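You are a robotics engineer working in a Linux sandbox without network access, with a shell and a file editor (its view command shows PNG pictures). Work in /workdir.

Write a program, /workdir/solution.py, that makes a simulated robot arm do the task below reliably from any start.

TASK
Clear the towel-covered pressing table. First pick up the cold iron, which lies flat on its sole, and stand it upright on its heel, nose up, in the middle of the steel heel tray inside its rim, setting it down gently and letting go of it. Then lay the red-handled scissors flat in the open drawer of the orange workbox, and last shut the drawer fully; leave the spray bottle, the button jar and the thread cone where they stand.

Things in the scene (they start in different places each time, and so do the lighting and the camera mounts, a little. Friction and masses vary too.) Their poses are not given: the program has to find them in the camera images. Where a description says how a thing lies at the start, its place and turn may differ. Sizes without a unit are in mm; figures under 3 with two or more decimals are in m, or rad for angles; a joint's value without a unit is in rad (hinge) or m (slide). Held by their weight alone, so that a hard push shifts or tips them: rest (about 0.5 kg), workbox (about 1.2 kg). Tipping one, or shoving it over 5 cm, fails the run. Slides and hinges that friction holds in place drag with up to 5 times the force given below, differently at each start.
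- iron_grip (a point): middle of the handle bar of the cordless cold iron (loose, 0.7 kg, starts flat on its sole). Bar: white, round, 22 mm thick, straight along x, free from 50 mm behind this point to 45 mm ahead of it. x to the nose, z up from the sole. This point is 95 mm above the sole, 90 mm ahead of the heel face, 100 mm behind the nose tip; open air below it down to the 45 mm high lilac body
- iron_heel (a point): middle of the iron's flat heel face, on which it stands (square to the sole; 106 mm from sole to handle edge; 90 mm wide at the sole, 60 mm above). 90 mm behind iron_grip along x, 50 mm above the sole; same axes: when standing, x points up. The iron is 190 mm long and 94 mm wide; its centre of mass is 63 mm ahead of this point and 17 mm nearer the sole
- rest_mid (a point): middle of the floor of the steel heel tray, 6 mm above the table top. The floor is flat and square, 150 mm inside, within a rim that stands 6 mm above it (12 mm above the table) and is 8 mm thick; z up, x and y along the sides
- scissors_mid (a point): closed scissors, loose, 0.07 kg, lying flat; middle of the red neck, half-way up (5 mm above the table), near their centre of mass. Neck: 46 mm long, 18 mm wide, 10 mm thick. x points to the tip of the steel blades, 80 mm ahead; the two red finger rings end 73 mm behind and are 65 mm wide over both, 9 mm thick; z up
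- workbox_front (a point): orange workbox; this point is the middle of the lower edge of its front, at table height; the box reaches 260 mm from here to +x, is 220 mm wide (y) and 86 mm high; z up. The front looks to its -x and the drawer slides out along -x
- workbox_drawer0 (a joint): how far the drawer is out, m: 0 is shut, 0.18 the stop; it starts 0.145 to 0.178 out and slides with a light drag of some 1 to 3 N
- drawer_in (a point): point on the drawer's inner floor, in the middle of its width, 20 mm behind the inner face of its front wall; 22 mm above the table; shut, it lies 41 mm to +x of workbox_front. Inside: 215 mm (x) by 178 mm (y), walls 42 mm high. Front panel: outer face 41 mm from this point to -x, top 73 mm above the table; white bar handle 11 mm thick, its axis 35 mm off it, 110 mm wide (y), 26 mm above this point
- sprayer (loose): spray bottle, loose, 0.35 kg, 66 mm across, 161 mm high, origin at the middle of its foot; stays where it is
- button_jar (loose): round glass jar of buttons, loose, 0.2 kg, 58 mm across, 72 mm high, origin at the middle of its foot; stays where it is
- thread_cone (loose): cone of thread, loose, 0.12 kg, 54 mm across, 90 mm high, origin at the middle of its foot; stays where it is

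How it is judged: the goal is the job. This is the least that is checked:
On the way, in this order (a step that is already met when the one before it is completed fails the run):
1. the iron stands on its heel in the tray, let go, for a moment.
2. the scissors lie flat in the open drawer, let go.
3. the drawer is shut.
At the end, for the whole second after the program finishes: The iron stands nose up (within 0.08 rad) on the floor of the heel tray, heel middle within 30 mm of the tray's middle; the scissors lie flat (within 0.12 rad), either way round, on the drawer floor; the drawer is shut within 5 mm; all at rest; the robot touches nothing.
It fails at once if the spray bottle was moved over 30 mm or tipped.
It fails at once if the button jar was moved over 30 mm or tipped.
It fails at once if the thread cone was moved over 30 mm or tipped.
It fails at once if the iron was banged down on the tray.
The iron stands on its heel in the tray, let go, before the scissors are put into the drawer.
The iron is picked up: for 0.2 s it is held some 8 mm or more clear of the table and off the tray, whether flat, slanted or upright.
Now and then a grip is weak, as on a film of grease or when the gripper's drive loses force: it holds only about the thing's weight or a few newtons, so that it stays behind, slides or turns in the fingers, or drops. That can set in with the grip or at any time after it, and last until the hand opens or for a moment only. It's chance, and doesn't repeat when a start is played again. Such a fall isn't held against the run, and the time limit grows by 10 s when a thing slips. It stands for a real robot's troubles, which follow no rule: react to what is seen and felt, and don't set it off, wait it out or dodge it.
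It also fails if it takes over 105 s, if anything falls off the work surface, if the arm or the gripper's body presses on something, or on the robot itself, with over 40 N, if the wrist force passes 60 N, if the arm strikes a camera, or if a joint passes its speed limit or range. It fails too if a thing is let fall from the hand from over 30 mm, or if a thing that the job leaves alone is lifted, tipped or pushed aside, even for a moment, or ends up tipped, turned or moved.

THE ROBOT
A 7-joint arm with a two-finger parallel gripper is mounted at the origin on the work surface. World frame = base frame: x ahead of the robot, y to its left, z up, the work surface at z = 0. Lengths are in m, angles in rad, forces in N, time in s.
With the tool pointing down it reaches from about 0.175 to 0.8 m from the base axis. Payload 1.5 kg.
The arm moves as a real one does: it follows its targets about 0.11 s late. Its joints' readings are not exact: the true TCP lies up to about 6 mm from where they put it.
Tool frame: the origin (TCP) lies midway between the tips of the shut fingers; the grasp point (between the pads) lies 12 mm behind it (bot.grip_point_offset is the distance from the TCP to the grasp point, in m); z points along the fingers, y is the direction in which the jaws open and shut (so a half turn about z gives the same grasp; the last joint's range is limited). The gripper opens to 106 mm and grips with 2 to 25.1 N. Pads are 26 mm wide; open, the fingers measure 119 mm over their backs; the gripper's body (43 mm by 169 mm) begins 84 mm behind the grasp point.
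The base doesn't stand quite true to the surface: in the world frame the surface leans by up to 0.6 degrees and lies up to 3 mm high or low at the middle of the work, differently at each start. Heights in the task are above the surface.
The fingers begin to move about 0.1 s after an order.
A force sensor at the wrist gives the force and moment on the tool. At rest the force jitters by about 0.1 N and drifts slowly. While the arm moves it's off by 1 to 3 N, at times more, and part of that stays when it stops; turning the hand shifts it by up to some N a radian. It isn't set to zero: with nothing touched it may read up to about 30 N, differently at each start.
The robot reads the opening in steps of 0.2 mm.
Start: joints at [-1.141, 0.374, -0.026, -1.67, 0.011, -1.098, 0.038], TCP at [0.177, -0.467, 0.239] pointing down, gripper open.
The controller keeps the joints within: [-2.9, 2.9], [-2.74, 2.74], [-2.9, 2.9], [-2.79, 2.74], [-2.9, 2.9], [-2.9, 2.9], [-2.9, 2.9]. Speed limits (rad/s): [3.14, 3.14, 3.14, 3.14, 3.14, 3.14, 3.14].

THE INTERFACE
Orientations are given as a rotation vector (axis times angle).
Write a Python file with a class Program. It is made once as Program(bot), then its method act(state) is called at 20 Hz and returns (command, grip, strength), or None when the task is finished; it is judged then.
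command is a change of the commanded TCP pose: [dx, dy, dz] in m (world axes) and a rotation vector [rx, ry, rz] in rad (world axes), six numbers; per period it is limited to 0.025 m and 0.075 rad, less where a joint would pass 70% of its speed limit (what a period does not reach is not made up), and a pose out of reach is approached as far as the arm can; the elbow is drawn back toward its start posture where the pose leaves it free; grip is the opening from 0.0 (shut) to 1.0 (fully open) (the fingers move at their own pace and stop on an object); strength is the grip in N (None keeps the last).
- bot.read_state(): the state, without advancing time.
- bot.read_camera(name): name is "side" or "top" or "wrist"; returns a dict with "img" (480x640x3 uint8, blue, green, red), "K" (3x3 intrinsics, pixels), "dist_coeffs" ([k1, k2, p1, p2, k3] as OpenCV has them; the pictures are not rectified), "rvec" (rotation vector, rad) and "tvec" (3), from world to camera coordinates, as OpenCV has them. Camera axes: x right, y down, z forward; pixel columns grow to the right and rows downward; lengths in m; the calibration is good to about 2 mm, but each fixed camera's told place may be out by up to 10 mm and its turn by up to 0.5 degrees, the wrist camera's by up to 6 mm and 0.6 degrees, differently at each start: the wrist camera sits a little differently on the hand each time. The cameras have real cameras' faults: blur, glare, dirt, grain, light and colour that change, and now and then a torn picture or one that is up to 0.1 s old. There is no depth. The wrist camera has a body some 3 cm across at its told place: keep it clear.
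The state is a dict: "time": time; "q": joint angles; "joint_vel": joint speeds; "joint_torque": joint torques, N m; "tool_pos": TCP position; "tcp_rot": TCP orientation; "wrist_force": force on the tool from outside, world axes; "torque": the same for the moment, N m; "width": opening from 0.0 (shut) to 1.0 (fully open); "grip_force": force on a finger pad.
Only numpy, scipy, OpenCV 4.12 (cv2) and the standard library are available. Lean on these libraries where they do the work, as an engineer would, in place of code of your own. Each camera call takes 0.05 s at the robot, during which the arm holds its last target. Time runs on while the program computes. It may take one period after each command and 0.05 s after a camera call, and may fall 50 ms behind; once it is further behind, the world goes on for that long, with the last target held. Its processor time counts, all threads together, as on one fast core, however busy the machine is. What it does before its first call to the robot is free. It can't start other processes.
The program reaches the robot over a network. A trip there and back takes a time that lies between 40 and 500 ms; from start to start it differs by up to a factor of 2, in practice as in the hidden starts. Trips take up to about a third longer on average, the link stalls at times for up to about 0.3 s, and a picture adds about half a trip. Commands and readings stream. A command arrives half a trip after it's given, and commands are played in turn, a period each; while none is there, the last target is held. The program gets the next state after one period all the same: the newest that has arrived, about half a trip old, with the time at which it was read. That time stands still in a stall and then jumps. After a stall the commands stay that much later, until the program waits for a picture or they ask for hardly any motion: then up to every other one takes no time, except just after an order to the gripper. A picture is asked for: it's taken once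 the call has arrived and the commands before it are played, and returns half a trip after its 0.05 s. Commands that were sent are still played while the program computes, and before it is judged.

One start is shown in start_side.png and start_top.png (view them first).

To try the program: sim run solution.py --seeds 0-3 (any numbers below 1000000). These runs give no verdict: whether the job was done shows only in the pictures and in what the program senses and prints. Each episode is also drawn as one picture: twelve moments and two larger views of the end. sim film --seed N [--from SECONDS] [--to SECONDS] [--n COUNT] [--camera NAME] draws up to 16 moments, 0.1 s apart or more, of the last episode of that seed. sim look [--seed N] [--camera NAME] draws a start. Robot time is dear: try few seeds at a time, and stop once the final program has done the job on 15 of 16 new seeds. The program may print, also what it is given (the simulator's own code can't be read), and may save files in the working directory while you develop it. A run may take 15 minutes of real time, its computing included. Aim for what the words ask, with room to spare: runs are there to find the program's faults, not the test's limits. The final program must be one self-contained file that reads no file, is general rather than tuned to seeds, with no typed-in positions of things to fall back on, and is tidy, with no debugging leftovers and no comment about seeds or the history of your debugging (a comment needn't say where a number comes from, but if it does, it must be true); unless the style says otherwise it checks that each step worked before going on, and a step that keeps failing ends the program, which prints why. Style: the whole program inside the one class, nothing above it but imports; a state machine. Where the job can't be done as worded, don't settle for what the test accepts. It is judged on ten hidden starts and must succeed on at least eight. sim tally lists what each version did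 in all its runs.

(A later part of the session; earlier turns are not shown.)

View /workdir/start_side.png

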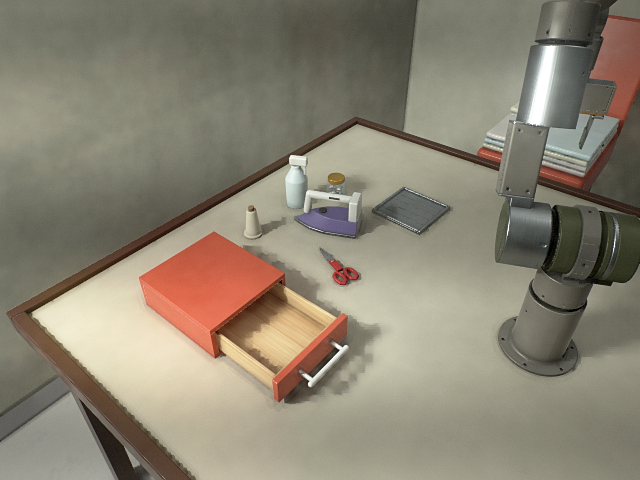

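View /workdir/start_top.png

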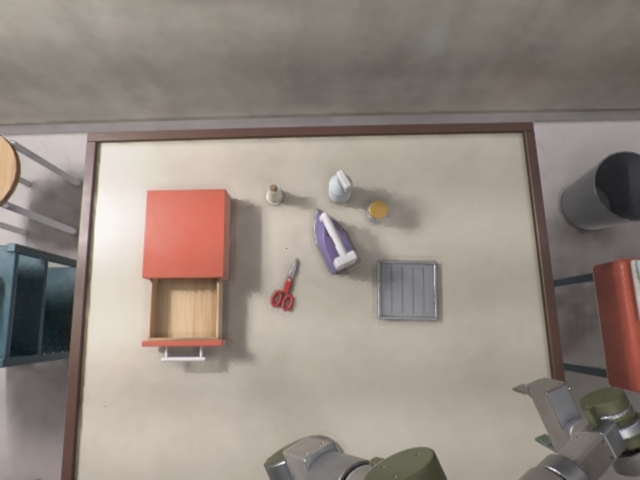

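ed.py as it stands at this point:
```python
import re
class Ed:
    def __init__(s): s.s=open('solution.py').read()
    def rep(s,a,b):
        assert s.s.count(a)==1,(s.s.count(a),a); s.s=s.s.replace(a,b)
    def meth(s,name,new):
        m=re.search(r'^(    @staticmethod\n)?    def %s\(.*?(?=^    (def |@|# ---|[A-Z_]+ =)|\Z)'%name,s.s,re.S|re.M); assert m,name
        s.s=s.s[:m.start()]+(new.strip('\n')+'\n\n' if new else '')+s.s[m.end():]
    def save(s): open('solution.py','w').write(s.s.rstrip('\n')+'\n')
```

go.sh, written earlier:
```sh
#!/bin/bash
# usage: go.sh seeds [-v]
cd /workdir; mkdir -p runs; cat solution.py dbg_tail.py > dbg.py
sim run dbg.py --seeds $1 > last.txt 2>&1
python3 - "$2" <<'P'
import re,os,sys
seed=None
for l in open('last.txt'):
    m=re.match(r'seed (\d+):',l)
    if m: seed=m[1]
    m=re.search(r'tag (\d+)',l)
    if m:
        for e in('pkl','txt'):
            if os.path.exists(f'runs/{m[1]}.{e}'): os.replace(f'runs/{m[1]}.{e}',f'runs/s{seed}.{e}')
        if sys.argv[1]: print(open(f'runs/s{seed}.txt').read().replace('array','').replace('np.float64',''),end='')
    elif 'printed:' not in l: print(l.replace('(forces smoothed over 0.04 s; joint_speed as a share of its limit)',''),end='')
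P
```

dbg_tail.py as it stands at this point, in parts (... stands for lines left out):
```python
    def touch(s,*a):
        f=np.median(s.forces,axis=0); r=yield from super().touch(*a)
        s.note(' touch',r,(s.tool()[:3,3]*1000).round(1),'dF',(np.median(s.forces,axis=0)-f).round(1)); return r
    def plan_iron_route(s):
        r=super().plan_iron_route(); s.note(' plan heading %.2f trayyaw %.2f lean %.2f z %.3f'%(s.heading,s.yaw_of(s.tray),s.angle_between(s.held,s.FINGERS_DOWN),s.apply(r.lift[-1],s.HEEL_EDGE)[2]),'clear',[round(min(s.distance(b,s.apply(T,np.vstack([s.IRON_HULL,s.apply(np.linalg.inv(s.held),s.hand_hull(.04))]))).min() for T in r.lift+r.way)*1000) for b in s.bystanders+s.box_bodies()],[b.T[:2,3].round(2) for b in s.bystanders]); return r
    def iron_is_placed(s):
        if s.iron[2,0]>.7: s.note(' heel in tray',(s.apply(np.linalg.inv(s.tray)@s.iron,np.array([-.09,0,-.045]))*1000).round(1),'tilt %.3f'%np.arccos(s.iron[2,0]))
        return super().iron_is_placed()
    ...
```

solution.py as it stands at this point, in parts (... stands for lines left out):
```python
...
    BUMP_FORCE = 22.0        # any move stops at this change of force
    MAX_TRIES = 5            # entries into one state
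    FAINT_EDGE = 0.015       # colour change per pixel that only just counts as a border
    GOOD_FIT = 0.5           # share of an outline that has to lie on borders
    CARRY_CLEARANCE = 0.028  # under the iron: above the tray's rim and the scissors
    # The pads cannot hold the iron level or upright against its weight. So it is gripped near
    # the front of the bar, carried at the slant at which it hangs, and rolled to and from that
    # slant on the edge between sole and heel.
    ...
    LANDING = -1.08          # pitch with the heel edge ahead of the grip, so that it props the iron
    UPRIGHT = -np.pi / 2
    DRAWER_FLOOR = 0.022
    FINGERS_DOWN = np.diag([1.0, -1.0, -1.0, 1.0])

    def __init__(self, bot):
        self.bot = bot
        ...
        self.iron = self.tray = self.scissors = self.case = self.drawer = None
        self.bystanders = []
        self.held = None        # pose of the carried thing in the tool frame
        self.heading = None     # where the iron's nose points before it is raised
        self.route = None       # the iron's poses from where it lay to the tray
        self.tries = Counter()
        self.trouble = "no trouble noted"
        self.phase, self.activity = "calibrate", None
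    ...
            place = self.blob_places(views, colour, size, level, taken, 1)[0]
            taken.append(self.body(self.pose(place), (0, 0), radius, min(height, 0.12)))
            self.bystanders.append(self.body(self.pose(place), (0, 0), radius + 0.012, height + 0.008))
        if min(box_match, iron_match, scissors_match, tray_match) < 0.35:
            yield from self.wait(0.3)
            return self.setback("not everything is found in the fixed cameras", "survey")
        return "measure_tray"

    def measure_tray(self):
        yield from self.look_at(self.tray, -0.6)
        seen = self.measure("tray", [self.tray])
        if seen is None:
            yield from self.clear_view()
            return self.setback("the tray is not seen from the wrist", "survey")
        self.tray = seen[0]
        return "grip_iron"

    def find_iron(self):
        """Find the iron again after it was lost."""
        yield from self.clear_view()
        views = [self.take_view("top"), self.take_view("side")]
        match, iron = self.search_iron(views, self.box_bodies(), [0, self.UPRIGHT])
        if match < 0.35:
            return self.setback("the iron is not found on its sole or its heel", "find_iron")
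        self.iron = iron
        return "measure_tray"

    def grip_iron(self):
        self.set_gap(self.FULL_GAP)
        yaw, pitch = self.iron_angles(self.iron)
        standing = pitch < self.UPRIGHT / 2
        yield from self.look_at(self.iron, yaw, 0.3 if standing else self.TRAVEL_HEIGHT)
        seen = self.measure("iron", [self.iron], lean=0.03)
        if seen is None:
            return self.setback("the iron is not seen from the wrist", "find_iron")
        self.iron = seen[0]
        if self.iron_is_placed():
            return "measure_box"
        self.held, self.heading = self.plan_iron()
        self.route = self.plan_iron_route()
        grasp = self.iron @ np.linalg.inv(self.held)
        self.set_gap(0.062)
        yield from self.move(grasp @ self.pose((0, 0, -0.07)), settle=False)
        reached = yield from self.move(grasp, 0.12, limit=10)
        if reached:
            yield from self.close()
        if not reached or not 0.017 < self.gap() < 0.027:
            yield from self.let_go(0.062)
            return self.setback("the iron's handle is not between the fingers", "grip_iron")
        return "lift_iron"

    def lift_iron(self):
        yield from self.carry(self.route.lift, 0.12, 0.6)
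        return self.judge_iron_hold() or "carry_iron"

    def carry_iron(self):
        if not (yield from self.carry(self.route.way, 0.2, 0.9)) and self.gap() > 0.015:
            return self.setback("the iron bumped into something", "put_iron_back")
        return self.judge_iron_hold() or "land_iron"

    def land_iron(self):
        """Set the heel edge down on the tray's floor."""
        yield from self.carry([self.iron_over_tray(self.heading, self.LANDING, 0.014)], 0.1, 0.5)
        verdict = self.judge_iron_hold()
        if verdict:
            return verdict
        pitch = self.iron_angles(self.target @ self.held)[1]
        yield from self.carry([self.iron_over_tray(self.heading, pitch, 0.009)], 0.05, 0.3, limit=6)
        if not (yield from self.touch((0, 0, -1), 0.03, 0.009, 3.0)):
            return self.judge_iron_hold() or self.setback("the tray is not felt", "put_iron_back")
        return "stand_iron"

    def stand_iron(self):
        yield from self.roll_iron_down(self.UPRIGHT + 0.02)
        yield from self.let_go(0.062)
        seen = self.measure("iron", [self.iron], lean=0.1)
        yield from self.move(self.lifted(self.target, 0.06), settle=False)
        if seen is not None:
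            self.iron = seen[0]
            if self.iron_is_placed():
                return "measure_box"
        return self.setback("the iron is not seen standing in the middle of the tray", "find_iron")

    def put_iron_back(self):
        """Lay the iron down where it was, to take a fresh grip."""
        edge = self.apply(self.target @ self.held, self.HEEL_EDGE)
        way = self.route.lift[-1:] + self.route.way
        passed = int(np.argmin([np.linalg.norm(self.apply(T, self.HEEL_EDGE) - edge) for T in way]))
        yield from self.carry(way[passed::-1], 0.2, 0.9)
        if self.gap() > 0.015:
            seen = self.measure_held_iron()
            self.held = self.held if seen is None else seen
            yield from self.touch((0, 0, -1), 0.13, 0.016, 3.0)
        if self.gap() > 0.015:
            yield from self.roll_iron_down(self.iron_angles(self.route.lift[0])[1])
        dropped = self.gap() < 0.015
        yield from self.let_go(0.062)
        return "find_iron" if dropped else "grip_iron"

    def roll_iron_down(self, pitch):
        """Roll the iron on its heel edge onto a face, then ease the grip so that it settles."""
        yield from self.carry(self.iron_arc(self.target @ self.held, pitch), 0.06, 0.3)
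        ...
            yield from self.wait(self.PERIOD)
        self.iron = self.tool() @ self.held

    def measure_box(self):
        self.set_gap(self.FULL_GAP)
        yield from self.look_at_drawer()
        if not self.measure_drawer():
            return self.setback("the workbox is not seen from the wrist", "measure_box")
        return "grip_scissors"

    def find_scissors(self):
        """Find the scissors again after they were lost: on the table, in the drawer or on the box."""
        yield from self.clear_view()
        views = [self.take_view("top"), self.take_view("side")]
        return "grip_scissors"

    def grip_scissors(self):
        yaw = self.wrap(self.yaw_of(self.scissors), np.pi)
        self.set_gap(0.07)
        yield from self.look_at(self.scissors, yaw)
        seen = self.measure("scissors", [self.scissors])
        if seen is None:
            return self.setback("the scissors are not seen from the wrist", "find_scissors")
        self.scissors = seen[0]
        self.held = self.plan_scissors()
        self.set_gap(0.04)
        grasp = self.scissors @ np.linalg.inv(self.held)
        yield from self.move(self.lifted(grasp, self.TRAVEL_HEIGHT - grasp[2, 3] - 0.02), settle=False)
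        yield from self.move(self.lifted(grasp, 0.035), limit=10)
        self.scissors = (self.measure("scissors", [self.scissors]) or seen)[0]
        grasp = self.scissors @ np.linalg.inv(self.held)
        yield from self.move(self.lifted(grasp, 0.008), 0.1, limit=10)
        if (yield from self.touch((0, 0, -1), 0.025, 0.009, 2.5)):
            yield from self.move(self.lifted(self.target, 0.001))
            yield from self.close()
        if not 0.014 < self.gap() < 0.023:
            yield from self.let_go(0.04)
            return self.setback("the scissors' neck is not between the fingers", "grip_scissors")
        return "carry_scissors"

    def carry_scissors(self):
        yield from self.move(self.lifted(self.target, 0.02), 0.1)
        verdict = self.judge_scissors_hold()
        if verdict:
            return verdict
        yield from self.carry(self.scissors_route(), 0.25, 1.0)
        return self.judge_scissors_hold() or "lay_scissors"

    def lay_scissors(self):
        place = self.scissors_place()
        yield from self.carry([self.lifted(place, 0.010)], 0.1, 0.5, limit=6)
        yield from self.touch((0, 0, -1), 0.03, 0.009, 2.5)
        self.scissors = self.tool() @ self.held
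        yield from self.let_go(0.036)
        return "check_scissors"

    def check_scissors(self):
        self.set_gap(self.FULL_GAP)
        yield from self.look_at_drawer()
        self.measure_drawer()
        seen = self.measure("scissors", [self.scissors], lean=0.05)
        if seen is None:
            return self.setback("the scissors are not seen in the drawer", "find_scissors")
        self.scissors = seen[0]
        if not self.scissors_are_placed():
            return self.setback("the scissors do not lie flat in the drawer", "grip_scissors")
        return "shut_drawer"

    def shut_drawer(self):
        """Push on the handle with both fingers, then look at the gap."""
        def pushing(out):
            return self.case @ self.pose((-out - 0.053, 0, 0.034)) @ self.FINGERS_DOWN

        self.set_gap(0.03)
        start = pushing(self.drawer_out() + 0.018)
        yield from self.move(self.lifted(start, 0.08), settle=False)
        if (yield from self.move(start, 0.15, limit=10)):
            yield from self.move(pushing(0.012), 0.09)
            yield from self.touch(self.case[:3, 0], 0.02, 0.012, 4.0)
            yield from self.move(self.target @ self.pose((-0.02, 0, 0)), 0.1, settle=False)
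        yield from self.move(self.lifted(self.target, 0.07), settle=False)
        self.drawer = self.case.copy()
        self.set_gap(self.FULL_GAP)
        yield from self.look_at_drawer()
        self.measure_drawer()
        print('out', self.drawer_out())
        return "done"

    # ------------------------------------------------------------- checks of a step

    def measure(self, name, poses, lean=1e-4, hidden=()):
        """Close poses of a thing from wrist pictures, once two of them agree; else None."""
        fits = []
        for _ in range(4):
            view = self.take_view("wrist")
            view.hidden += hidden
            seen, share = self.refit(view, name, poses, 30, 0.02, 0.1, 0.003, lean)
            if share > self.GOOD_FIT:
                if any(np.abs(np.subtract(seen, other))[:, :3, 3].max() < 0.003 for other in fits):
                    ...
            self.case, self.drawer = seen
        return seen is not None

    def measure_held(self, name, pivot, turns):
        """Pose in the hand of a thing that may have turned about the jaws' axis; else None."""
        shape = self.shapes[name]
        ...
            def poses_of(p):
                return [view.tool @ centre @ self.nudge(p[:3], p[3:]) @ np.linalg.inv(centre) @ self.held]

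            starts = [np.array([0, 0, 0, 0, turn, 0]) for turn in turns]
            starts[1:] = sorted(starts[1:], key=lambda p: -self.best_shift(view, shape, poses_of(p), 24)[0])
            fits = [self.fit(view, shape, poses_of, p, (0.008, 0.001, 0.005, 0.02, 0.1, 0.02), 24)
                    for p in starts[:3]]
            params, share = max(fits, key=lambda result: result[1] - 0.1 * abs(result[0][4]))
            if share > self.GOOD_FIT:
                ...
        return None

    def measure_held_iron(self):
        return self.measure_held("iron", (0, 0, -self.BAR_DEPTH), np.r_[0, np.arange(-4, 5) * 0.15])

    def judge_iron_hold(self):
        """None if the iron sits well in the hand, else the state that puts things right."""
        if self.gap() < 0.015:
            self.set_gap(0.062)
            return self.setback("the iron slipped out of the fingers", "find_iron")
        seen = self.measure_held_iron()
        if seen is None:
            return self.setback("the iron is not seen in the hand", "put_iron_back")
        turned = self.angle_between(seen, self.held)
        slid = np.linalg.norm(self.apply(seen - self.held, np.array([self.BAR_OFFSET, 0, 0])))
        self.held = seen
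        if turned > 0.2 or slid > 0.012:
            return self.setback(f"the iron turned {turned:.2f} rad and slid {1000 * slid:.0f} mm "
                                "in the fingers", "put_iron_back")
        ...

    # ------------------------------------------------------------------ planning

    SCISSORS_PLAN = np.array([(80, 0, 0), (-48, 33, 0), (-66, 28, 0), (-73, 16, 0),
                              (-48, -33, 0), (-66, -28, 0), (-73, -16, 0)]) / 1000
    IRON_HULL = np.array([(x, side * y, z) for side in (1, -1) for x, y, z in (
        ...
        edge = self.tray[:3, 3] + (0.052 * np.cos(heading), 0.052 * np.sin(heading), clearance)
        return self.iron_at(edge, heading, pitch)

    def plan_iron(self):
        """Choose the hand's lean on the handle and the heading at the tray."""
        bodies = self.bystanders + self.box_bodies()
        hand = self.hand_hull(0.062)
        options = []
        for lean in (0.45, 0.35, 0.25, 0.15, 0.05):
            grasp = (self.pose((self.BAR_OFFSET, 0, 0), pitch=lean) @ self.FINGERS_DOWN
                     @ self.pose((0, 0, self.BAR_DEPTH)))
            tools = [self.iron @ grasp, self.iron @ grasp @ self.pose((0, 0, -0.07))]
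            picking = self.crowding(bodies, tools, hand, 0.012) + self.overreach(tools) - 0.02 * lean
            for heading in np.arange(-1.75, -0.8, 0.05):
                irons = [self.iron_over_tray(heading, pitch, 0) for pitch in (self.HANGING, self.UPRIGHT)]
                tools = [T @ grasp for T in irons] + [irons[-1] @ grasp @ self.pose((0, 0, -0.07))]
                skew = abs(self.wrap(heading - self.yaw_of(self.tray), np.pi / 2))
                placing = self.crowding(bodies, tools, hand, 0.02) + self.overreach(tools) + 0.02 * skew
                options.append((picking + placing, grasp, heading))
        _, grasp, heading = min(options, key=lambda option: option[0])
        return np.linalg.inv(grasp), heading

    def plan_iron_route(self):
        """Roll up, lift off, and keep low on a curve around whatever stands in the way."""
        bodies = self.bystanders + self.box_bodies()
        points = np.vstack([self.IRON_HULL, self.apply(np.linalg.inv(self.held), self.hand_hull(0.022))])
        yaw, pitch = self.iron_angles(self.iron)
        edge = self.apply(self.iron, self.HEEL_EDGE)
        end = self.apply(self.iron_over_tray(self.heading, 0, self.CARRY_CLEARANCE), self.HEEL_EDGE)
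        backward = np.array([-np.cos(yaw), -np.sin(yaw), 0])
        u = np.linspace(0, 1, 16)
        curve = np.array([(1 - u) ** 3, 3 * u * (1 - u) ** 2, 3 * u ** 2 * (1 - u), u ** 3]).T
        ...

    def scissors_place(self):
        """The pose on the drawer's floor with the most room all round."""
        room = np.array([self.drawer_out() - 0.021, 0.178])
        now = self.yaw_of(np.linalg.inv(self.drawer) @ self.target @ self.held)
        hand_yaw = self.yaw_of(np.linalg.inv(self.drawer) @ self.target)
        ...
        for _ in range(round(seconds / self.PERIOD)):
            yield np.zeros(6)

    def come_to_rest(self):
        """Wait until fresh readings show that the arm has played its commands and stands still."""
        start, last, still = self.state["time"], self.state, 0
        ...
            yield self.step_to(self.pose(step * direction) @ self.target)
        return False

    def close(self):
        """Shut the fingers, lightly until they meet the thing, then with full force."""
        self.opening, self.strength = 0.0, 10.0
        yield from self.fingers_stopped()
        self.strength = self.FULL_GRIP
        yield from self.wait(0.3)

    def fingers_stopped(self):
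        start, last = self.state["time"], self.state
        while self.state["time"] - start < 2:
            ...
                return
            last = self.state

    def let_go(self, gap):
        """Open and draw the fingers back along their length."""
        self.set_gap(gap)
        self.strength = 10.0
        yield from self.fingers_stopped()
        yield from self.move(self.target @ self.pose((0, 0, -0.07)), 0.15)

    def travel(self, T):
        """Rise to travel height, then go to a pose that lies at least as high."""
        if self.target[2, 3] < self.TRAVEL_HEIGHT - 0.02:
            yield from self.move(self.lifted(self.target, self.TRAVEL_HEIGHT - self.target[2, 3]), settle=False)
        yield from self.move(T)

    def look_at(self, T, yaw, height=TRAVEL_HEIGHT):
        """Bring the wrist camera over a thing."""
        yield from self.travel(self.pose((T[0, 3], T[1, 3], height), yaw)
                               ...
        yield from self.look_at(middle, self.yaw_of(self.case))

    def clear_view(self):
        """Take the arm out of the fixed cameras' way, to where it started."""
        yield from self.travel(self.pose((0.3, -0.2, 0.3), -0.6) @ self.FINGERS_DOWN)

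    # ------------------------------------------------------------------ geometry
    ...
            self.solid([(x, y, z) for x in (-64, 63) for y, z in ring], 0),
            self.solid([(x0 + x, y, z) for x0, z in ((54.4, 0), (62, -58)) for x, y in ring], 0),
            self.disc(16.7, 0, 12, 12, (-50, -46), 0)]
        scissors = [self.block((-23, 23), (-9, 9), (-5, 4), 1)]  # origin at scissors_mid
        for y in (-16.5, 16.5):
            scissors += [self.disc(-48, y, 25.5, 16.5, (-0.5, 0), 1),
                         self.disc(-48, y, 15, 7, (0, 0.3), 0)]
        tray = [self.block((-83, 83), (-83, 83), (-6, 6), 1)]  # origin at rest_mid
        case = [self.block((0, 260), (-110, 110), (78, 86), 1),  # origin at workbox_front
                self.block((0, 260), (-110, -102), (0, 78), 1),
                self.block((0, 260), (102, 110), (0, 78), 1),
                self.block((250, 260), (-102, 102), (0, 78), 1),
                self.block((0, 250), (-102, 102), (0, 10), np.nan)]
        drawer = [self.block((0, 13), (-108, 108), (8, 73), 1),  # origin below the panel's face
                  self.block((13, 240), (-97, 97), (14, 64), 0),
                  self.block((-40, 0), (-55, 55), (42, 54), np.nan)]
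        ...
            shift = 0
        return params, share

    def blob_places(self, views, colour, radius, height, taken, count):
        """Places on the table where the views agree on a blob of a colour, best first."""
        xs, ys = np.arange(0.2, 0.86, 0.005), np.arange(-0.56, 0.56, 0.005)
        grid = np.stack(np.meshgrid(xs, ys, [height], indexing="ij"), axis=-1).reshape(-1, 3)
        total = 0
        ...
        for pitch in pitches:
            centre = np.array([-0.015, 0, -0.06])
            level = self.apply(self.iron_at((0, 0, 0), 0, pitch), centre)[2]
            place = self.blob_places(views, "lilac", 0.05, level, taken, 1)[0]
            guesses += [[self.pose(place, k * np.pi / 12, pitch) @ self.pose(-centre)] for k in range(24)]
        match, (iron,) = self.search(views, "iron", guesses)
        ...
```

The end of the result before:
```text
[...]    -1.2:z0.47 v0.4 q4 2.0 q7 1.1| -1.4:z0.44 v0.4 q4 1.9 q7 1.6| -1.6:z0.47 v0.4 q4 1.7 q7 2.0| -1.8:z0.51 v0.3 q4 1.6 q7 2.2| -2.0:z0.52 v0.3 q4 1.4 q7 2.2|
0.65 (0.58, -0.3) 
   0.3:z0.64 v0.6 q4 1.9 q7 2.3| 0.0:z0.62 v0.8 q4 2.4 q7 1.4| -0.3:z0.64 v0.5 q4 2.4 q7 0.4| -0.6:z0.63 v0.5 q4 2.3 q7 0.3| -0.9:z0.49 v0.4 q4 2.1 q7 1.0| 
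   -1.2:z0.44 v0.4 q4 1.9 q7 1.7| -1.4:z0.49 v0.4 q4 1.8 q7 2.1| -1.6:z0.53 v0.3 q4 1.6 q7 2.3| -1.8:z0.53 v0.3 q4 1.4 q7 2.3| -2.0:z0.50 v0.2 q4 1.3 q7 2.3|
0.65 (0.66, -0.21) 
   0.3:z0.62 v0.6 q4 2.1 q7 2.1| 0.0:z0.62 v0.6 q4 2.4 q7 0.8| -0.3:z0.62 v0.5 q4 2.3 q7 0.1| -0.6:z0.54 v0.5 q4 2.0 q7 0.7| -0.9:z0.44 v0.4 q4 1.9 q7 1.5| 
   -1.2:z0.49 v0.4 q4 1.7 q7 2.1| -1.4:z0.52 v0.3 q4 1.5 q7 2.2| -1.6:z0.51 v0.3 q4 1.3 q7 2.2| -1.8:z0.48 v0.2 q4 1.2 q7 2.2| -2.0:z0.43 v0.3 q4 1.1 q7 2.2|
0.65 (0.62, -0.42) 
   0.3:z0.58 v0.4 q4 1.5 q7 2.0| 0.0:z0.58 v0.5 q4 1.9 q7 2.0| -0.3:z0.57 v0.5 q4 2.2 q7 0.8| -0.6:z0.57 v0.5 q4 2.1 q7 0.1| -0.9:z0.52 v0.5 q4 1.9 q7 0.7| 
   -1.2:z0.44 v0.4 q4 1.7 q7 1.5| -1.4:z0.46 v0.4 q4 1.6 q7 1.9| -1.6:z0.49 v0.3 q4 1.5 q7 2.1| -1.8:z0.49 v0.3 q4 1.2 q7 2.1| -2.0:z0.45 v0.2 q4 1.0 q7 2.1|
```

```bash
cd /workdir; python3 - <<'E'
from ed import Ed
e=Ed()
a=e.s.index("    # The pads cannot hold");b=e.s.index("    UPRIGHT =")
e.s=e.s[:a]+'''    # The pads hold the round bar almost like a pin: not level or upright against the iron's
    # weight. So the iron is gripped near the front of the bar, carried at the slant at which it
    # hangs, and rolled to and from that slant on the edge between sole and heel.
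    PIN = np.array([0.031, 0, 0])  # the grip on the bar, from iron_grip
    BAR_DEPTH = 0.020        # bar's axis behind the fingertips
    HEEL_EDGE = np.array([-0.09, 0, -0.095])
    HANGING = -0.75          # pitch with the centre of mass below the grip
    LANDING = -0.90          # pitch with the heel edge below the grip
'''+e.s[b:]
a=e.s.index("    SCISSORS_PLAN =");b=e.s.index("    def body(")
blk=e.s[a:b];e.s=e.s[:a]+e.s[b:]
e.rep("    FINGERS_DOWN = np.diag([1.0, -1.0, -1.0, 1.0])\n\n","    FINGERS_DOWN = np.diag([1.0, -1.0, -1.0, 1.0])\n"+blk)
e.rep('''        self.heading = None     # where the iron's nose points before it is raised
        self.route = None       # the iron's poses from where it lay to the tray
''','''        self.plan = None        # how the iron gets to the tray
''')
e.meth('measure_tray','''
    def measure_tray(self):
        seen = yield from self.inspect("tray", [self.tray], self.tray, -0.6)
        if seen is None:
            yield from self.clear_view()
            return self.setback("the tray is not seen from the wrist", "survey")
        self.tray = seen[0]
        return "grip_iron"
''')
e.meth('find_iron','''
    def find_iron(self):
        """Find the iron again after it was lost, and the tray, which it may have shifted."""
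        self.set_gap(self.FULL_GAP)
        yield from self.clear_view()
        views = [self.take_view("top"), self.take_view("side")]
        match, iron = self.search_iron(views, self.box_bodies(), [0, self.UPRIGHT])
        if match < self.GOOD_MATCH:
            return self.setback("the iron is not found on its sole or its heel", "find_iron")
        self.iron = iron
        if np.linalg.norm((iron - self.tray)[:2, 3]) < 0.22:
            yield from self.look_at(self.tray, -0.6, 0.26)
            seen = self.measure("tray", [self.tray], hidden=[(part, iron) for part in self.shapes["iron"].groups[0]])
            self.tray = self.tray if seen is None else seen[0]
        return "grip_iron"
''')
e.meth('grip_iron','''
    def grip_iron(self):
        yaw, pitch = self.iron_angles(self.iron)
        height = 0.3 if pitch < self.HANGING else self.TRAVEL_HEIGHT
        seen = yield from self.inspect("iron", [self.iron], self.iron, yaw, height, lean=0.03)
        if seen is None:
            return self.setback("the iron is not seen from the wrist", "find_iron")
        self.iron = seen[0]
        if self.iron_is_placed():
            return "measure_box"
        self.plan = self.plan_iron()
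        grasp = self.iron @ self.iron_grasp(self.plan.pick_lean)
        self.set_gap(0.062)
        yield from self.move(grasp @ self.pose((0, 0, -0.06)), settle=False)
        reached = yield from self.move(grasp, 0.12, limit=10)
        if reached:
            yield from self.close()
        if not reached or not 0.017 < self.gap() < 0.027:
            yield from self.let_go(0.062)
            return self.setback("the iron's handle is not between the fingers", "grip_iron")
        return "lift_iron"
''')
e.meth('lift_iron','''
    def lift_iron(self):
        """Roll the iron toward its hanging slant, letting it swivel in the pads, and lift it."""
        grasp = self.iron_grasp(self.plan.carry_lean)
        self.held = np.linalg.inv(grasp)
        pitch = self.LANDING if self.iron_angles(self.iron)[1] < self.HANGING else 0.7 * self.HANGING
        roll = self.rolling(self.iron, pitch, self.plan.carry_lean - self.plan.pick_lean)
        yield from self.follow(roll + [self.plan.route[0] @ grasp], 0.11, 0.5, holding=True)
        return self.judge_iron_hold() or "carry_iron"
''')
e.meth('carry_iron','''
    def carry_iron(self):
        over_tray = self.iron_over_tray(self.plan.heading, self.LANDING, 0.016)
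        if not (yield from self.carry(self.plan.route + [over_tray], 0.2, 0.9)) and self.gap() > 0.015:
            return self.setback("the iron bumped into something", "put_iron_back")
        return self.judge_iron_hold() or "land_iron"
''')
e.meth('land_iron','''
    def land_iron(self):
        """Set the heel edge down on the tray's floor."""
        pitch = self.iron_angles(self.target @ self.held)[1]
        yield from self.carry([self.iron_over_tray(self.plan.heading, pitch, 0.012)], 0.05, 0.3)
        felt = yield from self.touch((0, 0, -1), 0.035, 0.009, 3.0)
        return (self.judge_iron_hold()
                or ("stand_iron" if felt else self.setback("the tray is not felt", "put_iron_back")))
''')
e.meth('stand_iron','''
    def stand_iron(self):
        yield from self.set_iron_down(self.UPRIGHT, 0)
        seen = self.measure("iron", [self.iron], lean=0.1)
        if seen is not None:
            self.iron = seen[0]
            if self.iron_is_placed():
                return "measure_box"
        return self.setback("the iron is not seen standing in the middle of the tray", "find_iron")
''')
e.meth('put_iron_back','''
    def put_iron_back(self):
        """Lay the iron down where it was, to take a fresh grip."""
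        route = self.plan.route
        passed = int(np.argmin([np.linalg.norm((T - self.target @ self.held)[:2, 3]) for T in route]))
        grasp = self.iron_grasp(self.plan.carry_lean)
        yield from self.follow([T @ grasp for T in route[passed::-1]], 0.2, 0.9, holding=True)
        if self.gap() > 0.015:
            seen = self.measure_held_iron()
            self.held = self.held if seen is None else seen
            yield from self.touch((0, 0, -1), 0.13, 0.015, 3.0)
        if self.gap() < 0.015:
            return self.setback("the iron slipped out of the fingers", "find_iron")
        lean = np.arctan2(-self.held[2, 0], self.held[0, 0])
        yield from self.set_iron_down(self.iron_angles(self.iron)[1], self.plan.pick_lean - lean)
        return "grip_iron"
''')
e.meth('roll_iron_down','')
e.rep('''    def close(self):''','''    def set_iron_down(self, pitch, swivel):
        """Roll the iron from its heel edge onto a face, ease it down with a light grip, let go."""
        start = self.target @ self.held
        yield from self.follow(self.rolling(start, pitch, swivel), 0.06, 0.35, holding=True)
        self.iron = self.iron_at(self.apply(start, self.HEEL_EDGE), self.iron_angles(start)[0], pitch)
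        self.strength = 4.0
        yield from self.follow([self.lifted(self.target, -0.003)], 0.008, 0.1)
        yield from self.let_go(0.062)

    def close(self):''')
e.meth('measure_box','''
    def measure_box(self):
        if not (yield from self.inspect_drawer()):
            return self.setback("the workbox is not seen from the wrist", "measure_box")
        return "grip_scissors"
''')
e.meth('find_scissors','''
    def find_scissors(self):
        """Find the scissors again after they were lost, on the table or in the drawer."""
        self.set_gap(self.FULL_GAP)
        yield from self.clear_view()
        views = [self.take_view("top"), self.take_view("side")]
        case, drawer, _ = self.box_bodies()
        panel = self.body(self.drawer @ self.pose((0.007, 0, 0)), (0.007, 0.106), 0, 0.073)
        match, scissors = self.search_scissors(views, [case, panel], self.DRAWER_FLOOR / 2)
        if match < self.GOOD_MATCH:
            return self.setback("the scissors are not found", "find_scissors")
        inside = self.distance(drawer, scissors[None, :3, 3])[0] < 0
        self.scissors = self.lifted(scissors, self.DRAWER_FLOOR / 2 * (1 if inside else -1))
        return "check_scissors" if inside else "grip_scissors"
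''')
e.meth('grip_scissors','''
    def grip_scissors(self):
        yaw = self.wrap(self.yaw_of(self.scissors), np.pi)
        seen = yield from self.inspect("scissors", [self.scissors], self.scissors, yaw)
        if seen is None:
            return self.setback("the scissors are not seen from the wrist", "find_scissors")
        self.scissors = seen[0]
        self.held = self.plan_scissors()
        self.set_gap(0.038)
        grasp = self.scissors @ np.linalg.inv(self.held)
        reached = yield from self.follow([self.lifted(grasp, 0.2), self.lifted(grasp, 0.035)], 0.25, 1.1, 10)
        if reached:
            self.scissors = (self.measure("scissors", [self.scissors]) or seen)[0]
            grasp = self.scissors @ np.linalg.inv(self.held)
            reached = yield from self.move(self.lifted(grasp, 0.008), 0.1, limit=10)
        if reached:
            yield from self.touch((0, 0, -1), 0.02, 0.008, 2.5)
            yield from self.move(self.lifted(self.target, 0.001))
            yield from self.close()
        if not 0.014 < self.gap() < 0.023:
            yield from self.let_go(0.038)
            return self.setback("the scissors' neck is not between the fingers", "grip_scissors")
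        return "carry_scissors"
''')
e.meth('carry_scissors','''
    def carry_scissors(self):
        grasp = self.target
        yield from self.move(self.lifted(grasp, 0.018), 0.1)
        if not self.scissors_sit_well():
            if self.gap() > 0.012:
                self.strength = 3.0
                yield from self.move(self.lifted(grasp, 0.002), 0.03, limit=6)
            yield from self.let_go(0.038)
            return self.setback("the scissors slipped as they were lifted", "grip_scissors")
        yield from self.carry(self.scissors_route(), 0.25, 1.0)
        if self.gap() < 0.012:
            return self.setback("the scissors slipped out of the fingers", "find_scissors")
        return "lay_scissors"
''')
e.meth('lay_scissors','''
    def lay_scissors(self):
        if not self.scissors_sit_well():
            self.strength = 3.0  # lets the floor turn them level
        place = self.scissors_place()
        if (yield from self.carry([self.lifted(place, 0.05), self.lifted(place, 0.009)], 0.1, 0.5, limit=7)):
            yield from self.touch((0, 0, -1), 0.025, 0.008, 2.5)
        if self.gap() > 0.012 and (self.target @ self.held - place)[2, 3] > 0.012:
            yield from self.move(self.lifted(self.target, 0.12 - self.target[2, 3]), 0.15)
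            self.case, self.drawer = self.measure("box", [self.case, self.drawer]) or (self.case, self.drawer)
            return self.setback("the scissors met something above the drawer's floor", "lay_scissors")
        self.scissors = place
        yield from self.let_go(0.036)
        return "check_scissors"
''')
e.meth('check_scissors','''
    def check_scissors(self):
        if not (yield from self.inspect_drawer()):
            return self.setback("the workbox is not seen from the wrist", "check_scissors")
        seen = self.measure("scissors", [self.scissors], lean=0.05)
        if seen is None:
            return self.setback("the scissors are not seen in the drawer", "find_scissors")
        self.scissors = seen[0]
        if not self.scissors_are_placed():
            return self.setback("the scissors do not lie flat in the drawer", "grip_scissors")
        return "shut_drawer"
''')
e.meth('shut_drawer','''
    def shut_drawer(self):
        """Push on the handle with both fingers; feel for the stop, as the box slides easily."""
        def pushing(out):
            return self.case @ self.pose((-out - 0.053, 0, 0.034)) @ self.FINGERS_DOWN

        self.set_gap(0.04)
        out = self.drawer_out()
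        start = pushing(out + 0.018)
        if (yield from self.follow([self.lifted(start, 0.11), start], 0.25, 1.1, 10)):
            yield from self.move(pushing(min(out, 0.012)), 0.09)
            for _ in range(3):
                left = (np.linalg.inv(self.target) @ pushing(0))[0, 3]
                if left > 0.002:
                    yield from self.touch(self.case[:3, 0], left + 0.007, 0.012, 2.5)
            out = max(0, (np.linalg.inv(self.tool()) @ pushing(0))[0, 3])
            self.drawer = self.case @ self.pose((-out, 0, 0))
        yield from self.move(self.target @ self.pose((-0.02, 0, 0)), 0.1, settle=False)
        return "check_drawer"

    def check_drawer(self):
        yield from self.look_at(self.case @ self.pose((-0.005, 0, 0)), self.yaw_of(self.case))
        slit = np.median([self.measure_slit() for _ in range(3)])
        if slit < 0.002:
            return "done"
        self.drawer = self.case @ self.pose((-slit, 0, 0))
        yield from self.inspect_drawer()
        return self.setback(f"the drawer is still {1000 * slit:.0f} mm out", "shut_drawer")
''')
e.meth('measure_drawer','''
    def inspect(self, name, poses, spot, yaw, height=TRAVEL_HEIGHT, lean=1e-4):
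        """Measure a thing from above a spot, stepping aside if glare or dirt hides it."""
        self.set_gap(self.FULL_GAP)
        for aside in ((0, 0, 0), (-0.04, 0.05, 0), (0.01, -0.06, 0)):
            yield from self.look_at(self.pose(aside) @ spot, yaw, height)
            seen = self.measure(name, poses, lean)
            if seen is not None:
                return seen
        return None

    def inspect_drawer(self):
        seen = yield from self.inspect("box", [self.case, self.drawer],
                                       self.between(self.case, self.drawer, 0.4), self.yaw_of(self.case))
        if seen is not None:
            self.case, self.drawer = seen
        return seen is not None

    def measure_slit(self):
        """Width of what is not orange between the drawer's panel and the box, seen from above."""
        view = self.take_view("wrist")
        xs = np.arange(-0.19, 0.09, 0.0005)
        grid = np.stack(np.meshgrid(xs, np.linspace(-0.08, 0.08, 17), [0.075], indexing="ij"), axis=-1)
        pixels = self.project(view, self.case, grid.reshape(-1, 3)).reshape(len(xs), -1, 2)
        red = np.median(self.sample(self.colour_map(view, "red"), pixels), axis=1)
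        orange = red / max(np.median(red[xs > 0.06]), 0.1)
        panel = np.argmax(orange > 0.7)
        if orange[panel] <= 0.7 or xs[panel] > 0.05:
            return np.inf
        return 0.0005 * np.clip((0.75 - orange[panel + 8:]) / 0.5, 0, 1).sum()
''')
e.meth('judge_scissors_hold','''
    def scissors_sit_well(self):
        if self.gap() < 0.012:
            return False
        seen = self.measure_held("scissors", (0, 0, -0.005), (0.006, 0.001, 0.0015, 0.02, 0.1, 0.02))
        if seen is None or self.angle_between(seen, self.held) > 0.25:
            return False
        self.held = seen
        return True
''')
e.rep("def measure_held(self, name, pivot, turns):","def measure_held(self, name, pivot, spread):")
e.rep("for turn in turns]","for turn in np.r_[0, np.arange(-5, 6) * 0.15]]")
e.rep('''            fits = [self.fit(view, shape, poses_of, p, (0.008, 0.001, 0.005, 0.02, 0.1, 0.02), 24)
                    for p in starts[:3]]''','''            fits = [self.fit(view, shape, poses_of, p, spread, 24) for p in starts[:3]]''')
e.rep("np.r_[0, np.arange(-4, 5) * 0.15])\n","(0.008, 0.001, 0.005, 0.02, 0.1, 0.02))\n")
e.rep("            self.set_gap(0.062)\n            return self.setback(\"the iron slipped","            return self.setback(\"the iron slipped")
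e.rep("self.apply(seen - self.held, np.array([self.BAR_OFFSET, 0, 0]))","self.apply(seen - self.held, self.PIN)")
e.rep("turned > 0.2 or","turned > 0.25 or")
e.meth('iron_arc','''
    def iron_grasp(self, lean):
        """The tool on the handle, in the iron's frame, leaning toward the nose."""
        return self.pose(self.PIN, pitch=lean) @ self.FINGERS_DOWN @ self.pose((0, 0, self.BAR_DEPTH))

    def rolling(self, iron, end_pitch, swivel):
        """Tool poses that roll the gripped iron on its heel edge while the hand's lean grows by `swivel`."""
        yaw, pitch = self.iron_angles(iron)
        edge = self.apply(iron, self.HEEL_EDGE)
        from_pin = np.linalg.inv(iron @ self.pose(self.PIN)) @ self.target
        return [self.iron_at(edge, yaw, pitch + share * (end_pitch - pitch))
                @ self.pose(self.PIN, pitch=share * swivel) @ from_pin for share in np.linspace(0, 1, 9)[1:]]
''')
e.meth('plan_iron','''
    def plan_iron(self):
        """Choose the hand's leans on the handle, the heading at the tray and the route there.

        A good lean at the tray keeps the elbow high; headings across the table suit the wrist."""
        bodies = self.bystanders + self.box_bodies()
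        hand = self.hand_hull(0.062)
        back = self.pose((0, 0, -0.07))

        def picking(lean):
            tools = [self.iron @ self.iron_grasp(lean), self.iron @ self.iron_grasp(lean) @ back]
            return self.crowding(bodies, tools, hand, 0.02) + self.overreach(tools) - 0.01 * lean

        def placing(option):
            lean, heading = option
            tools = [self.iron_over_tray(heading, pitch, clearance) @ self.iron_grasp(lean)
                     for pitch, clearance in ((self.LANDING, self.CARRY_CLEARANCE), (self.UPRIGHT, 0))]
            tools.append(tools[-1] @ back)
            skew = abs(self.wrap(heading - self.yaw_of(self.tray), np.pi / 2))
            return self.crowding(bodies, tools, hand, 0.02) + self.overreach(tools) + 0.03 * skew - 0.01 * lean

        carry_lean, heading = min(product((0.65, 0.57, 0.5), np.arange(-1.9, -0.9, 0.05)), key=placing)
        standing = self.iron_angles(self.iron)[1] < self.HANGING
        pick_lean = carry_lean if standing else min((0.45, 0.3, 0.15, 0, -0.15, -0.3), key=picking)
        return SimpleNamespace(pick_lean=pick_lean, carry_lean=carry_lean, heading=heading,
                               route=self.iron_route(bodies, self.iron_grasp(carry_lean), heading))
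''')
e.meth('plan_iron_route','''
    def iron_route(self, bodies, grasp, heading):
        """The hanging iron's poses on a low curve around whatever stands in the way."""
        points = np.vstack([self.IRON_HULL, self.apply(grasp, self.hand_hull(0.022))])
        yaw = self.iron_angles(self.iron)[0]
        edge = self.apply(self.iron, self.HEEL_EDGE)
        end = self.apply(self.iron_over_tray(heading, 0, self.CARRY_CLEARANCE), self.HEEL_EDGE)
        backward = np.array([-np.cos(yaw), -np.sin(yaw), 0])
        u = np.linspace(0, 1, 16)
        curve = np.array([(1 - u) ** 3, 3 * u * (1 - u) ** 2, 3 * u ** 2 * (1 - u), u ** 3]).T
        pitches = np.interp(u, (0.6, 1), (self.HANGING, self.LANDING))
        options = []
        for early, detour, delay, rise in product((0, 0.08, 0.16), (0, 0.08, 0.16), (0, 0.35), (0, 0.07)):
            start = edge + (0, 0, self.CARRY_CLEARANCE + rise)
            knots = (start, start + (early * backward if early else (end - start) / 3),
                     (start + 2 * end) / 3 + (-detour, 0, rise / 3), end)
            yaws = np.interp(u, (delay, 1), (yaw, yaw + self.wrap(heading - yaw)))
            route = [self.iron_at(*place) for place in zip(curve @ knots, yaws, pitches)]
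            cost = (self.crowding(bodies, route, points, 0.02) + self.overreach([T @ grasp for T in route])
                    + 0.02 * (early + detour) + 0.002 * delay + 0.25 * rise)
            options.append((cost, route))
        return min(options, key=lambda option: option[0])[1]
''')
e.meth('close','''
    def close(self):
        """Shut the fingers, lightly until they meet the thing, then with full force."""
        self.opening, self.strength = 0.0, 10.0
        yield from self.wait_for(lambda: self.gap() < 0.027, 1.5)
        self.strength = self.FULL_GRIP
        yield from self.wait_for(lambda: self.state["grip_force"] > 0.8 * self.FULL_GRIP, 0.7)
''')
e.meth('fingers_stopped','')
e.meth('let_go','''
    def let_go(self, gap):
        """Open and draw the fingers back along their length."""
        self.set_gap(gap)
        yield from self.wait_for(lambda: self.gap() > gap - 0.008, 1.5)
        yield from self.move(self.target @ self.pose((0, 0, -0.07)), 0.15)
''')
e.rep('''    def come_to_rest(self):''','''    def wait_for(self, condition, seconds):
        start = self.state["time"]
        while not condition() and self.state["time"] - start < seconds:
            yield np.zeros(6)

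    def come_to_rest(self):''')
e.meth('look_at_drawer','')
e.meth('travel','''
    def travel(self, T):
        """Rise to travel height, then go to a pose that lies at least as high."""
        if self.target[2, 3] < self.TRAVEL_HEIGHT - 0.02:
            yield from self.move(self.lifted(self.target, self.TRAVEL_HEIGHT - self.target[2, 3]), settle=False)
        yield from self.move(T)
''')
e.rep('''fixed cameras' way, to where it started."""
        yield from self.travel(self.pose((0.3, -0.2, 0.3), -0.6)''','''fixed cameras' way."""
        yield from self.travel(self.pose((0.25, -0.1, 0.3), -0.4)''')
e.rep("tray_match) < 0.35","tray_match) < self.GOOD_MATCH")
e.rep("    GOOD_FIT =","    GOOD_MATCH = 0.38        # least match of an outline in the fixed cameras\n    GOOD_FIT =")
e.rep('''[self.block((-23, 23), (-9, 9), (-5, 4), 1)]''','''[self.block((-23, 23), (-8.7, 8.7), (-5, 5), 1)]''')
e.rep('''(-16.5, 16.5):
            scissors += [self.disc(-48, y, 25.5, 16.5, (-0.5, 0), 1),
                         self.disc(-48, y, 15, 7, (0, 0.3), 0)]''','''(-17, 17):
            scissors += [self.disc(-46.8, y, 26, 16.6, (-1.5, 1.5), 1),
                         self.disc(-46.8, y, 15.7, 6.9, (1.5, 1.7), 0)]''')
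e.s=e.s.replace("self.block((0, 260),","self.block((13, 260),").replace("self.block((0, 250),","self.block((13, 250),")
e.rep("self.block((0, 13), (-108, 108), (8, 73), 1)","self.block((0, 13), (-106, 106), (8, 73), 1)")
e.rep("(-97, 97)","(-96, 96)")
e.rep("room = np.array([self.drawer_out() - 0.021, 0.178])","room = np.array([self.drawer_out() + 0.013 - 0.021, 0.178])")
e.rep("def blob_places(self, views, colour, radius, height, taken, count):","def blob_places(self, views, colour, radius, height, taken, count, half_width=0.54):")
e.rep("np.arange(-0.56, 0.56, 0.005)","np.arange(-half_width, half_width, 0.005)")
e.rep('"lilac", 0.05, level, taken, 1)','"lilac", 0.05, level, taken, 1, 0.64)')
e.save()
s=open('dbg_tail.py').read()
a=s.index('    def plan_iron_route');b=s.index('    def iron_is_placed')
s=s[:a]+'''    def plan_iron(s):
        r=super().plan_iron(); g=s.iron_grasp(r.carry_lean); s.note(' plan heading %.2f trayyaw %.2f leans %.2f %.2f z %.3f'%(r.heading,s.yaw_of(s.tray),r.pick_lean,r.carry_lean,s.apply(r.route[0],s.HEEL_EDGE)[2]),'clear',[round(min(s.distance(b,s.apply(T,np.vstack([s.IRON_HULL,s.apply(g,s.hand_hull(.04))]))).min() for T in r.route)*1000) for b in s.bystanders+s.box_bodies()],[b.T[:2,3].round(2) for b in s.bystanders]); return r
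    def measure_slit(s):
        r=super().measure_slit(); s.note(' slit %.1f'%(r*1000)); return r
    def check_drawer(s):
        r=yield from super().check_drawer()
        c=s.case; m=s.measure('box',[s.case,s.drawer])
        if m: s.note(' box moved',((m[0]-c)[:3,3]*1000).round(1))
        return r
'''+s[b:]
open('dbg_tail.py','w').write(s)
E
./go.sh 1-3 -v
```

```text
seed 1: ran (65.0 s, 1.29 s of it while the program computed)
  peaks : {'wrist_N': 12.18, 'joint_speed': 0.41}
0.0 calibrate
0.3 measure_tray
5.1  measure tray [0.63, 0.66] (([ 506.5, -261.9,   -1.1]), ([-0.108,  0.   ]), (0.0))
5.1 grip_iron
8.4  measure iron [0.88, 0.88] (([496.8,  63.7,  94.8]), ([ 0.306, -0.007]), (0.0))
8.4  plan heading -1.70 trayyaw -0.11 leans 0.45 0.65 z 0.027 clear [111, 135, 168, 222, 219, 289] [([ 0.7, -0.1]), ([0.74, 0.03]), ([0.74, 0.13])]
11.7 lift_iron
13.6  held iron [0.82] (([-24.5,   0.3,  -4. ]), ([-0.012,  0.61 , -0.004])) gap 21.3
13.6 carry_iron
18.3  held iron [0.88] (([-25.3,  -0.1,  -4.3]), ([-0.009,  0.598,  0.002])) gap 21.3
18.3 land_iron
20.6  touch True [ 499.3 -323.5  138.7] dF [-0.5  0.6  4.9]
20.6  held iron [0.89] (([-25.4,  -0. ,  -4.4]), ([-0.014,  0.592,  0.001])) gap 21.3
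20.6 stand_iron
26.7  measure iron [0.94, 0.95] (([ 512.3, -213.7,   93. ]), ([-1.672, -1.565]), (0.0))
26.7  heel in tray [-0.2  4.   3.9] tilt 0.014
26.7 measure_box
30.8  measure box [0.98, 0.96] (([556.2, 419.8,   1.6]), ([-0.042,  0.   ]), (161.4))
30.8 grip_scissors
33.5  measure scissors [1.0, 1.0] (([589.2, -42. ,   1. ]), ([ 0.192, -0.   ]), (0.0))
33.5  sciplan [-0.  0.  0.]
35.8  measure scissors [0.89, 0.92] (([ 5.854e+02, -4.430e+01, -5.000e-01]), ([0.195, 0.   ]), (0.0))
38.0  touch True [585.5 -44.6   1.1] dF [-1.2  1.   6.6]
39.2 carry_scissors
40.1  held scissors [0.88] (([ 1.5,  0.2, -2.3]), ([-0.018,  0.059, -0.009])) gap 17.9
43.6  held scissors [0.84] (([ 1.1,  0.7, -1.5]), ([-0.025,  0.052, -0.005])) gap 17.9
43.6 lay_scissors
46.7  touch True [499.3 424.   29. ] dF [-1.3 -1.   4.5]
48.3 check_scissors
50.8  measure box [0.96, 0.96] (([555.8, 419.8,   1.3]), ([-0.042,  0.   ]), (160.0))
50.8  measure scissors [0.99, 0.99] (([501.9, 429.7,  26.2]), ([ 0.911, -0.031]), (0.0))
50.8  scissors in drawer [ 45. -62.  22.] [152.  73.  27.] tilt 0.043
50.8 shut_drawer
57.6  touch True [500.4 422.2  35. ] dF [-4.2  0.3  3.4]
58.9  touch True [500.4 422.4  34.9] dF [ 0.8 -0.3 -1.6]
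59.8  touch True [501.  422.4  35. ] dF [-3.4  1.1  0.1]
60.5 check_drawer
62.3  slit 1.6
62.3  slit 1.2
62.3  slit 1.3
62.3  measure box [0.94, 0.98] (([5.587e+02, 4.191e+02, 2.000e-01]), ([-0.043,  0.   ]), (2.5))
62.3  box moved [ 2.9 -0.7 -1. ]
62.3 done
    Done after 62.3 s.
seed 2: ran (65.07 s, 1.48 s of it while the program computed)
  peaks : {'wrist_N': 12.59, 'joint_speed': 0.34}
0.0 calibrate
0.3 measure_tray
4.6  measure tray [0.71, 0.07, 0.36, 0.53] None
6.4  measure tray [0.83, 0.82] (([ 482.7, -443. ,   -5.6]), ([-0.201, -0.   ]), (0.0))
6.4 grip_iron
8.6  measure iron [0.87, 0.85] (([564.9, -99.8,  93.8]), ([-0.322, -0.011]), (0.0))
8.6  plan heading -1.75 trayyaw -0.20 leans 0.15 0.65 z 0.026 clear [142, 68, 216, 265, 229, 286] [([ 0.77, -0.15]), ([ 0.72, -0.06]), ([0.72, 0.16])]
11.9 lift_iron
13.9  held iron [0.96] (([-26.1,  -0.5,  -8.1]), ([-0.008,  0.556,  0.012])) gap 21.2
13.9 carry_iron
18.5  held iron [0.93] (([-27.2,  -0.5,  -9.4]), ([-0.014,  0.509,  0.01 ])) gap 21.2
18.5 land_iron
21.1  touch True [ 470.4 -512.2  132.8] dF [-0.5  0.5  4.8]
21.1  held iron [0.93] (([-27.6,  -0.3,  -9.7]), ([-0.014,  0.501,  0.008])) gap 21.2
21.1 stand_iron
27.5  measure iron [0.85, 0.86] (([ 491. , -392.7,   88.5]), ([-1.722, -1.564]), (0.0))
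27.5  heel in tray [0.2 6.6 3.8] tilt 0.007
27.5 measure_box
31.7  measure box [0.96, 0.96] (([572.3, 328.5,   3.5]), ([0.087, 0.   ]), (170.2))
31.7 grip_scissors
33.6  measure scissors [1.0, 0.99] (([509.8, 175.9,   0.7]), ([-0.053, -0.   ]), (0.0))
33.6  sciplan [ 0.  0. -0.]
35.8  measure scissors [0.94, 0.96] (([504.9, 174.4,  -1.7]), ([-0.052,  0.   ]), (0.0))
37.6  touch True [505.4 174.5   1.6] dF [-1.  -0.1  5.7]
38.7 carry_scissors
39.4  held scissors [0.89] (([ 2.8,  0.2, -3. ]), ([-0.011,  0.074, -0.008])) gap 17.9
42.1  held scissors [0.86] (([ 2.3,  0.4, -1.4]), ([-0.022,  0.059, -0.009])) gap 17.9
42.1 lay_scissors
45.8  touch True [509.7 321.9  25.4] dF [-1.6 -0.6  4.3]
47.6 check_scissors
50.7  measure box [0.95, 0.94] (([572.3, 328.6,   3.8]), ([0.088, 0.   ]), (170.1))
50.7  measure scissors [1.0, 1.0] (([514.2, 317.5,  27.8]), ([-0.812, -0.03 ]), (0.0))
50.7  scissors in drawer [ 48. -69.  21.] [161.  63.  26.] tilt 0.038
50.7 shut_drawer
57.6  touch True [516.9 324.   37.5] dF [-3.1  0.2  0.6]
59.2  touch True [518.5 323.9  38.2] dF [ 7.   2.4 -2.2]
60.2  touch True [520.3 323.9  37.4] dF [-5.2 -0.6  3.3]
60.9 check_drawer
62.6  slit 0.0
62.6  slit 0.0
62.6  slit 0.0
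62.6  measure box [0.8, 0.59] (([575.1, 329.4,   4.1]), ([0.08, 0.  ]), (2.3))
62.6  box moved [2.8 0.8 0.3]
62.6 done
    Done after 62.6 s.
seed 3: ran (65.57 s, 1.48 s of it while the program computed)
  peaks : {'wrist_N': 10.19, 'joint_speed': 0.45}
0.0 calibrate
0.3 measure_tray
4.8  measure tray [0.67, 0.68] (([ 494.7, -305.1,   10.4]), ([1.473, 0.   ]), (0.0))
4.8 grip_iron
8.4  measure iron [0.83, 0.86] (([509.7, 149.8,  95.7]), ([ 0.199, -0.009]), (0.0))
8.4  plan heading -1.65 trayyaw 1.47 leans 0.45 0.65 z 0.028 clear [116, 128, 150, 85, 81, 163] [([ 0.7 , -0.15]), ([ 0.75, -0.  ]), ([0.75, 0.09])]
11.9 lift_iron
13.8  held iron [0.88] (([-23.9,  -0.6,  -4. ]), ([-0.002,  0.567,  0.01 ])) gap 21.5
13.8 carry_iron
18.8  held iron [0.88] (([-24.2,  -0.6,  -3.9]), ([-0.003,  0.556,  0.01 ])) gap 21.5
18.8 land_iron
23.0  touch True [ 489.6 -365.4  135.6] dF [-1.   1.   4.2]
23.0  held iron [0.9] (([-24.4,  -0.6,  -4.3]), ([-0.003,  0.545,  0.009])) gap 21.5
23.0 stand_iron
29.1  measure iron [0.83, 0.88] (([ 498.4, -255.9,   88.2]), ([-1.634, -1.552]), (0.0))
29.1  heel in tray [  6.1  -1.5 -13.1] tilt 0.023
29.1 measure_box
32.9  measure box [0.98, 0.98] (([ 5.215e+02,  3.934e+02, -2.000e-01]), ([-0.021, -0.   ]), (168.5))
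32.9 grip_scissors
35.7  measure scissors [0.99, 0.99] (([ 5.584e+02, -1.524e+02, -4.000e-01]), ([-0.356, -0.   ]), (0.0))
35.7  sciplan [ 0.  0. -0.]
38.0  measure scissors [0.97, 0.96] (([ 553.7, -153.1,   -5.3]), ([-0.349, -0.   ]), (0.0))
40.0  touch True [ 553.9 -153.2   -1.8] dF [-1.5  0.5  6.3]
41.1 carry_scissors
41.9  held scissors [0.89] (([ 0.9, -0. , -2.6]), ([-0.019,  0.078, -0.002])) gap 17.9
45.6  held scissors [0.85] (([ 0.8,  0.2, -1.6]), ([-0.02 ,  0.064, -0.007])) gap 17.9
45.6 lay_scissors
49.2  touch True [460.4 392.4  21.9] dF [-1.2 -0.5  4.6]
50.7 check_scissors
53.3  measure box [0.98, 0.98] (([ 5.216e+02,  3.934e+02, -3.000e-01]), ([-0.021, -0.   ]), (168.6))
53.3  measure scissors [0.99, 0.99] (([462.5, 389.4,  24.2]), ([-0.924, -0.031]), (0.0))
53.3  scissors in drawer [ 47. -68.  21.] [159.  64.  27.] tilt 0.049
53.3 shut_drawer
60.4  touch True [467.  394.9  33.6] dF [-3.9  0.6  1.3]
61.1 check_drawer
62.9  slit 0.0
62.9  slit 0.0
62.9  slit 0.0
62.9  measure box [0.73, 0.73] (([520.6, 392.8,   0.7]), ([-0.022, -0.   ]), (1.5))
62.9  box moved [-1.  -0.6  1. ]
62.9 done
    Done after 62.9 s.
seed 1 drawn, picture: /workdir/pics/film_32_1.png
seed 2 drawn, picture: /workdir/pics/film_32_2.png
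seed 3 drawn, picture: /workdir/pics/film_32_3.png
3 run
```

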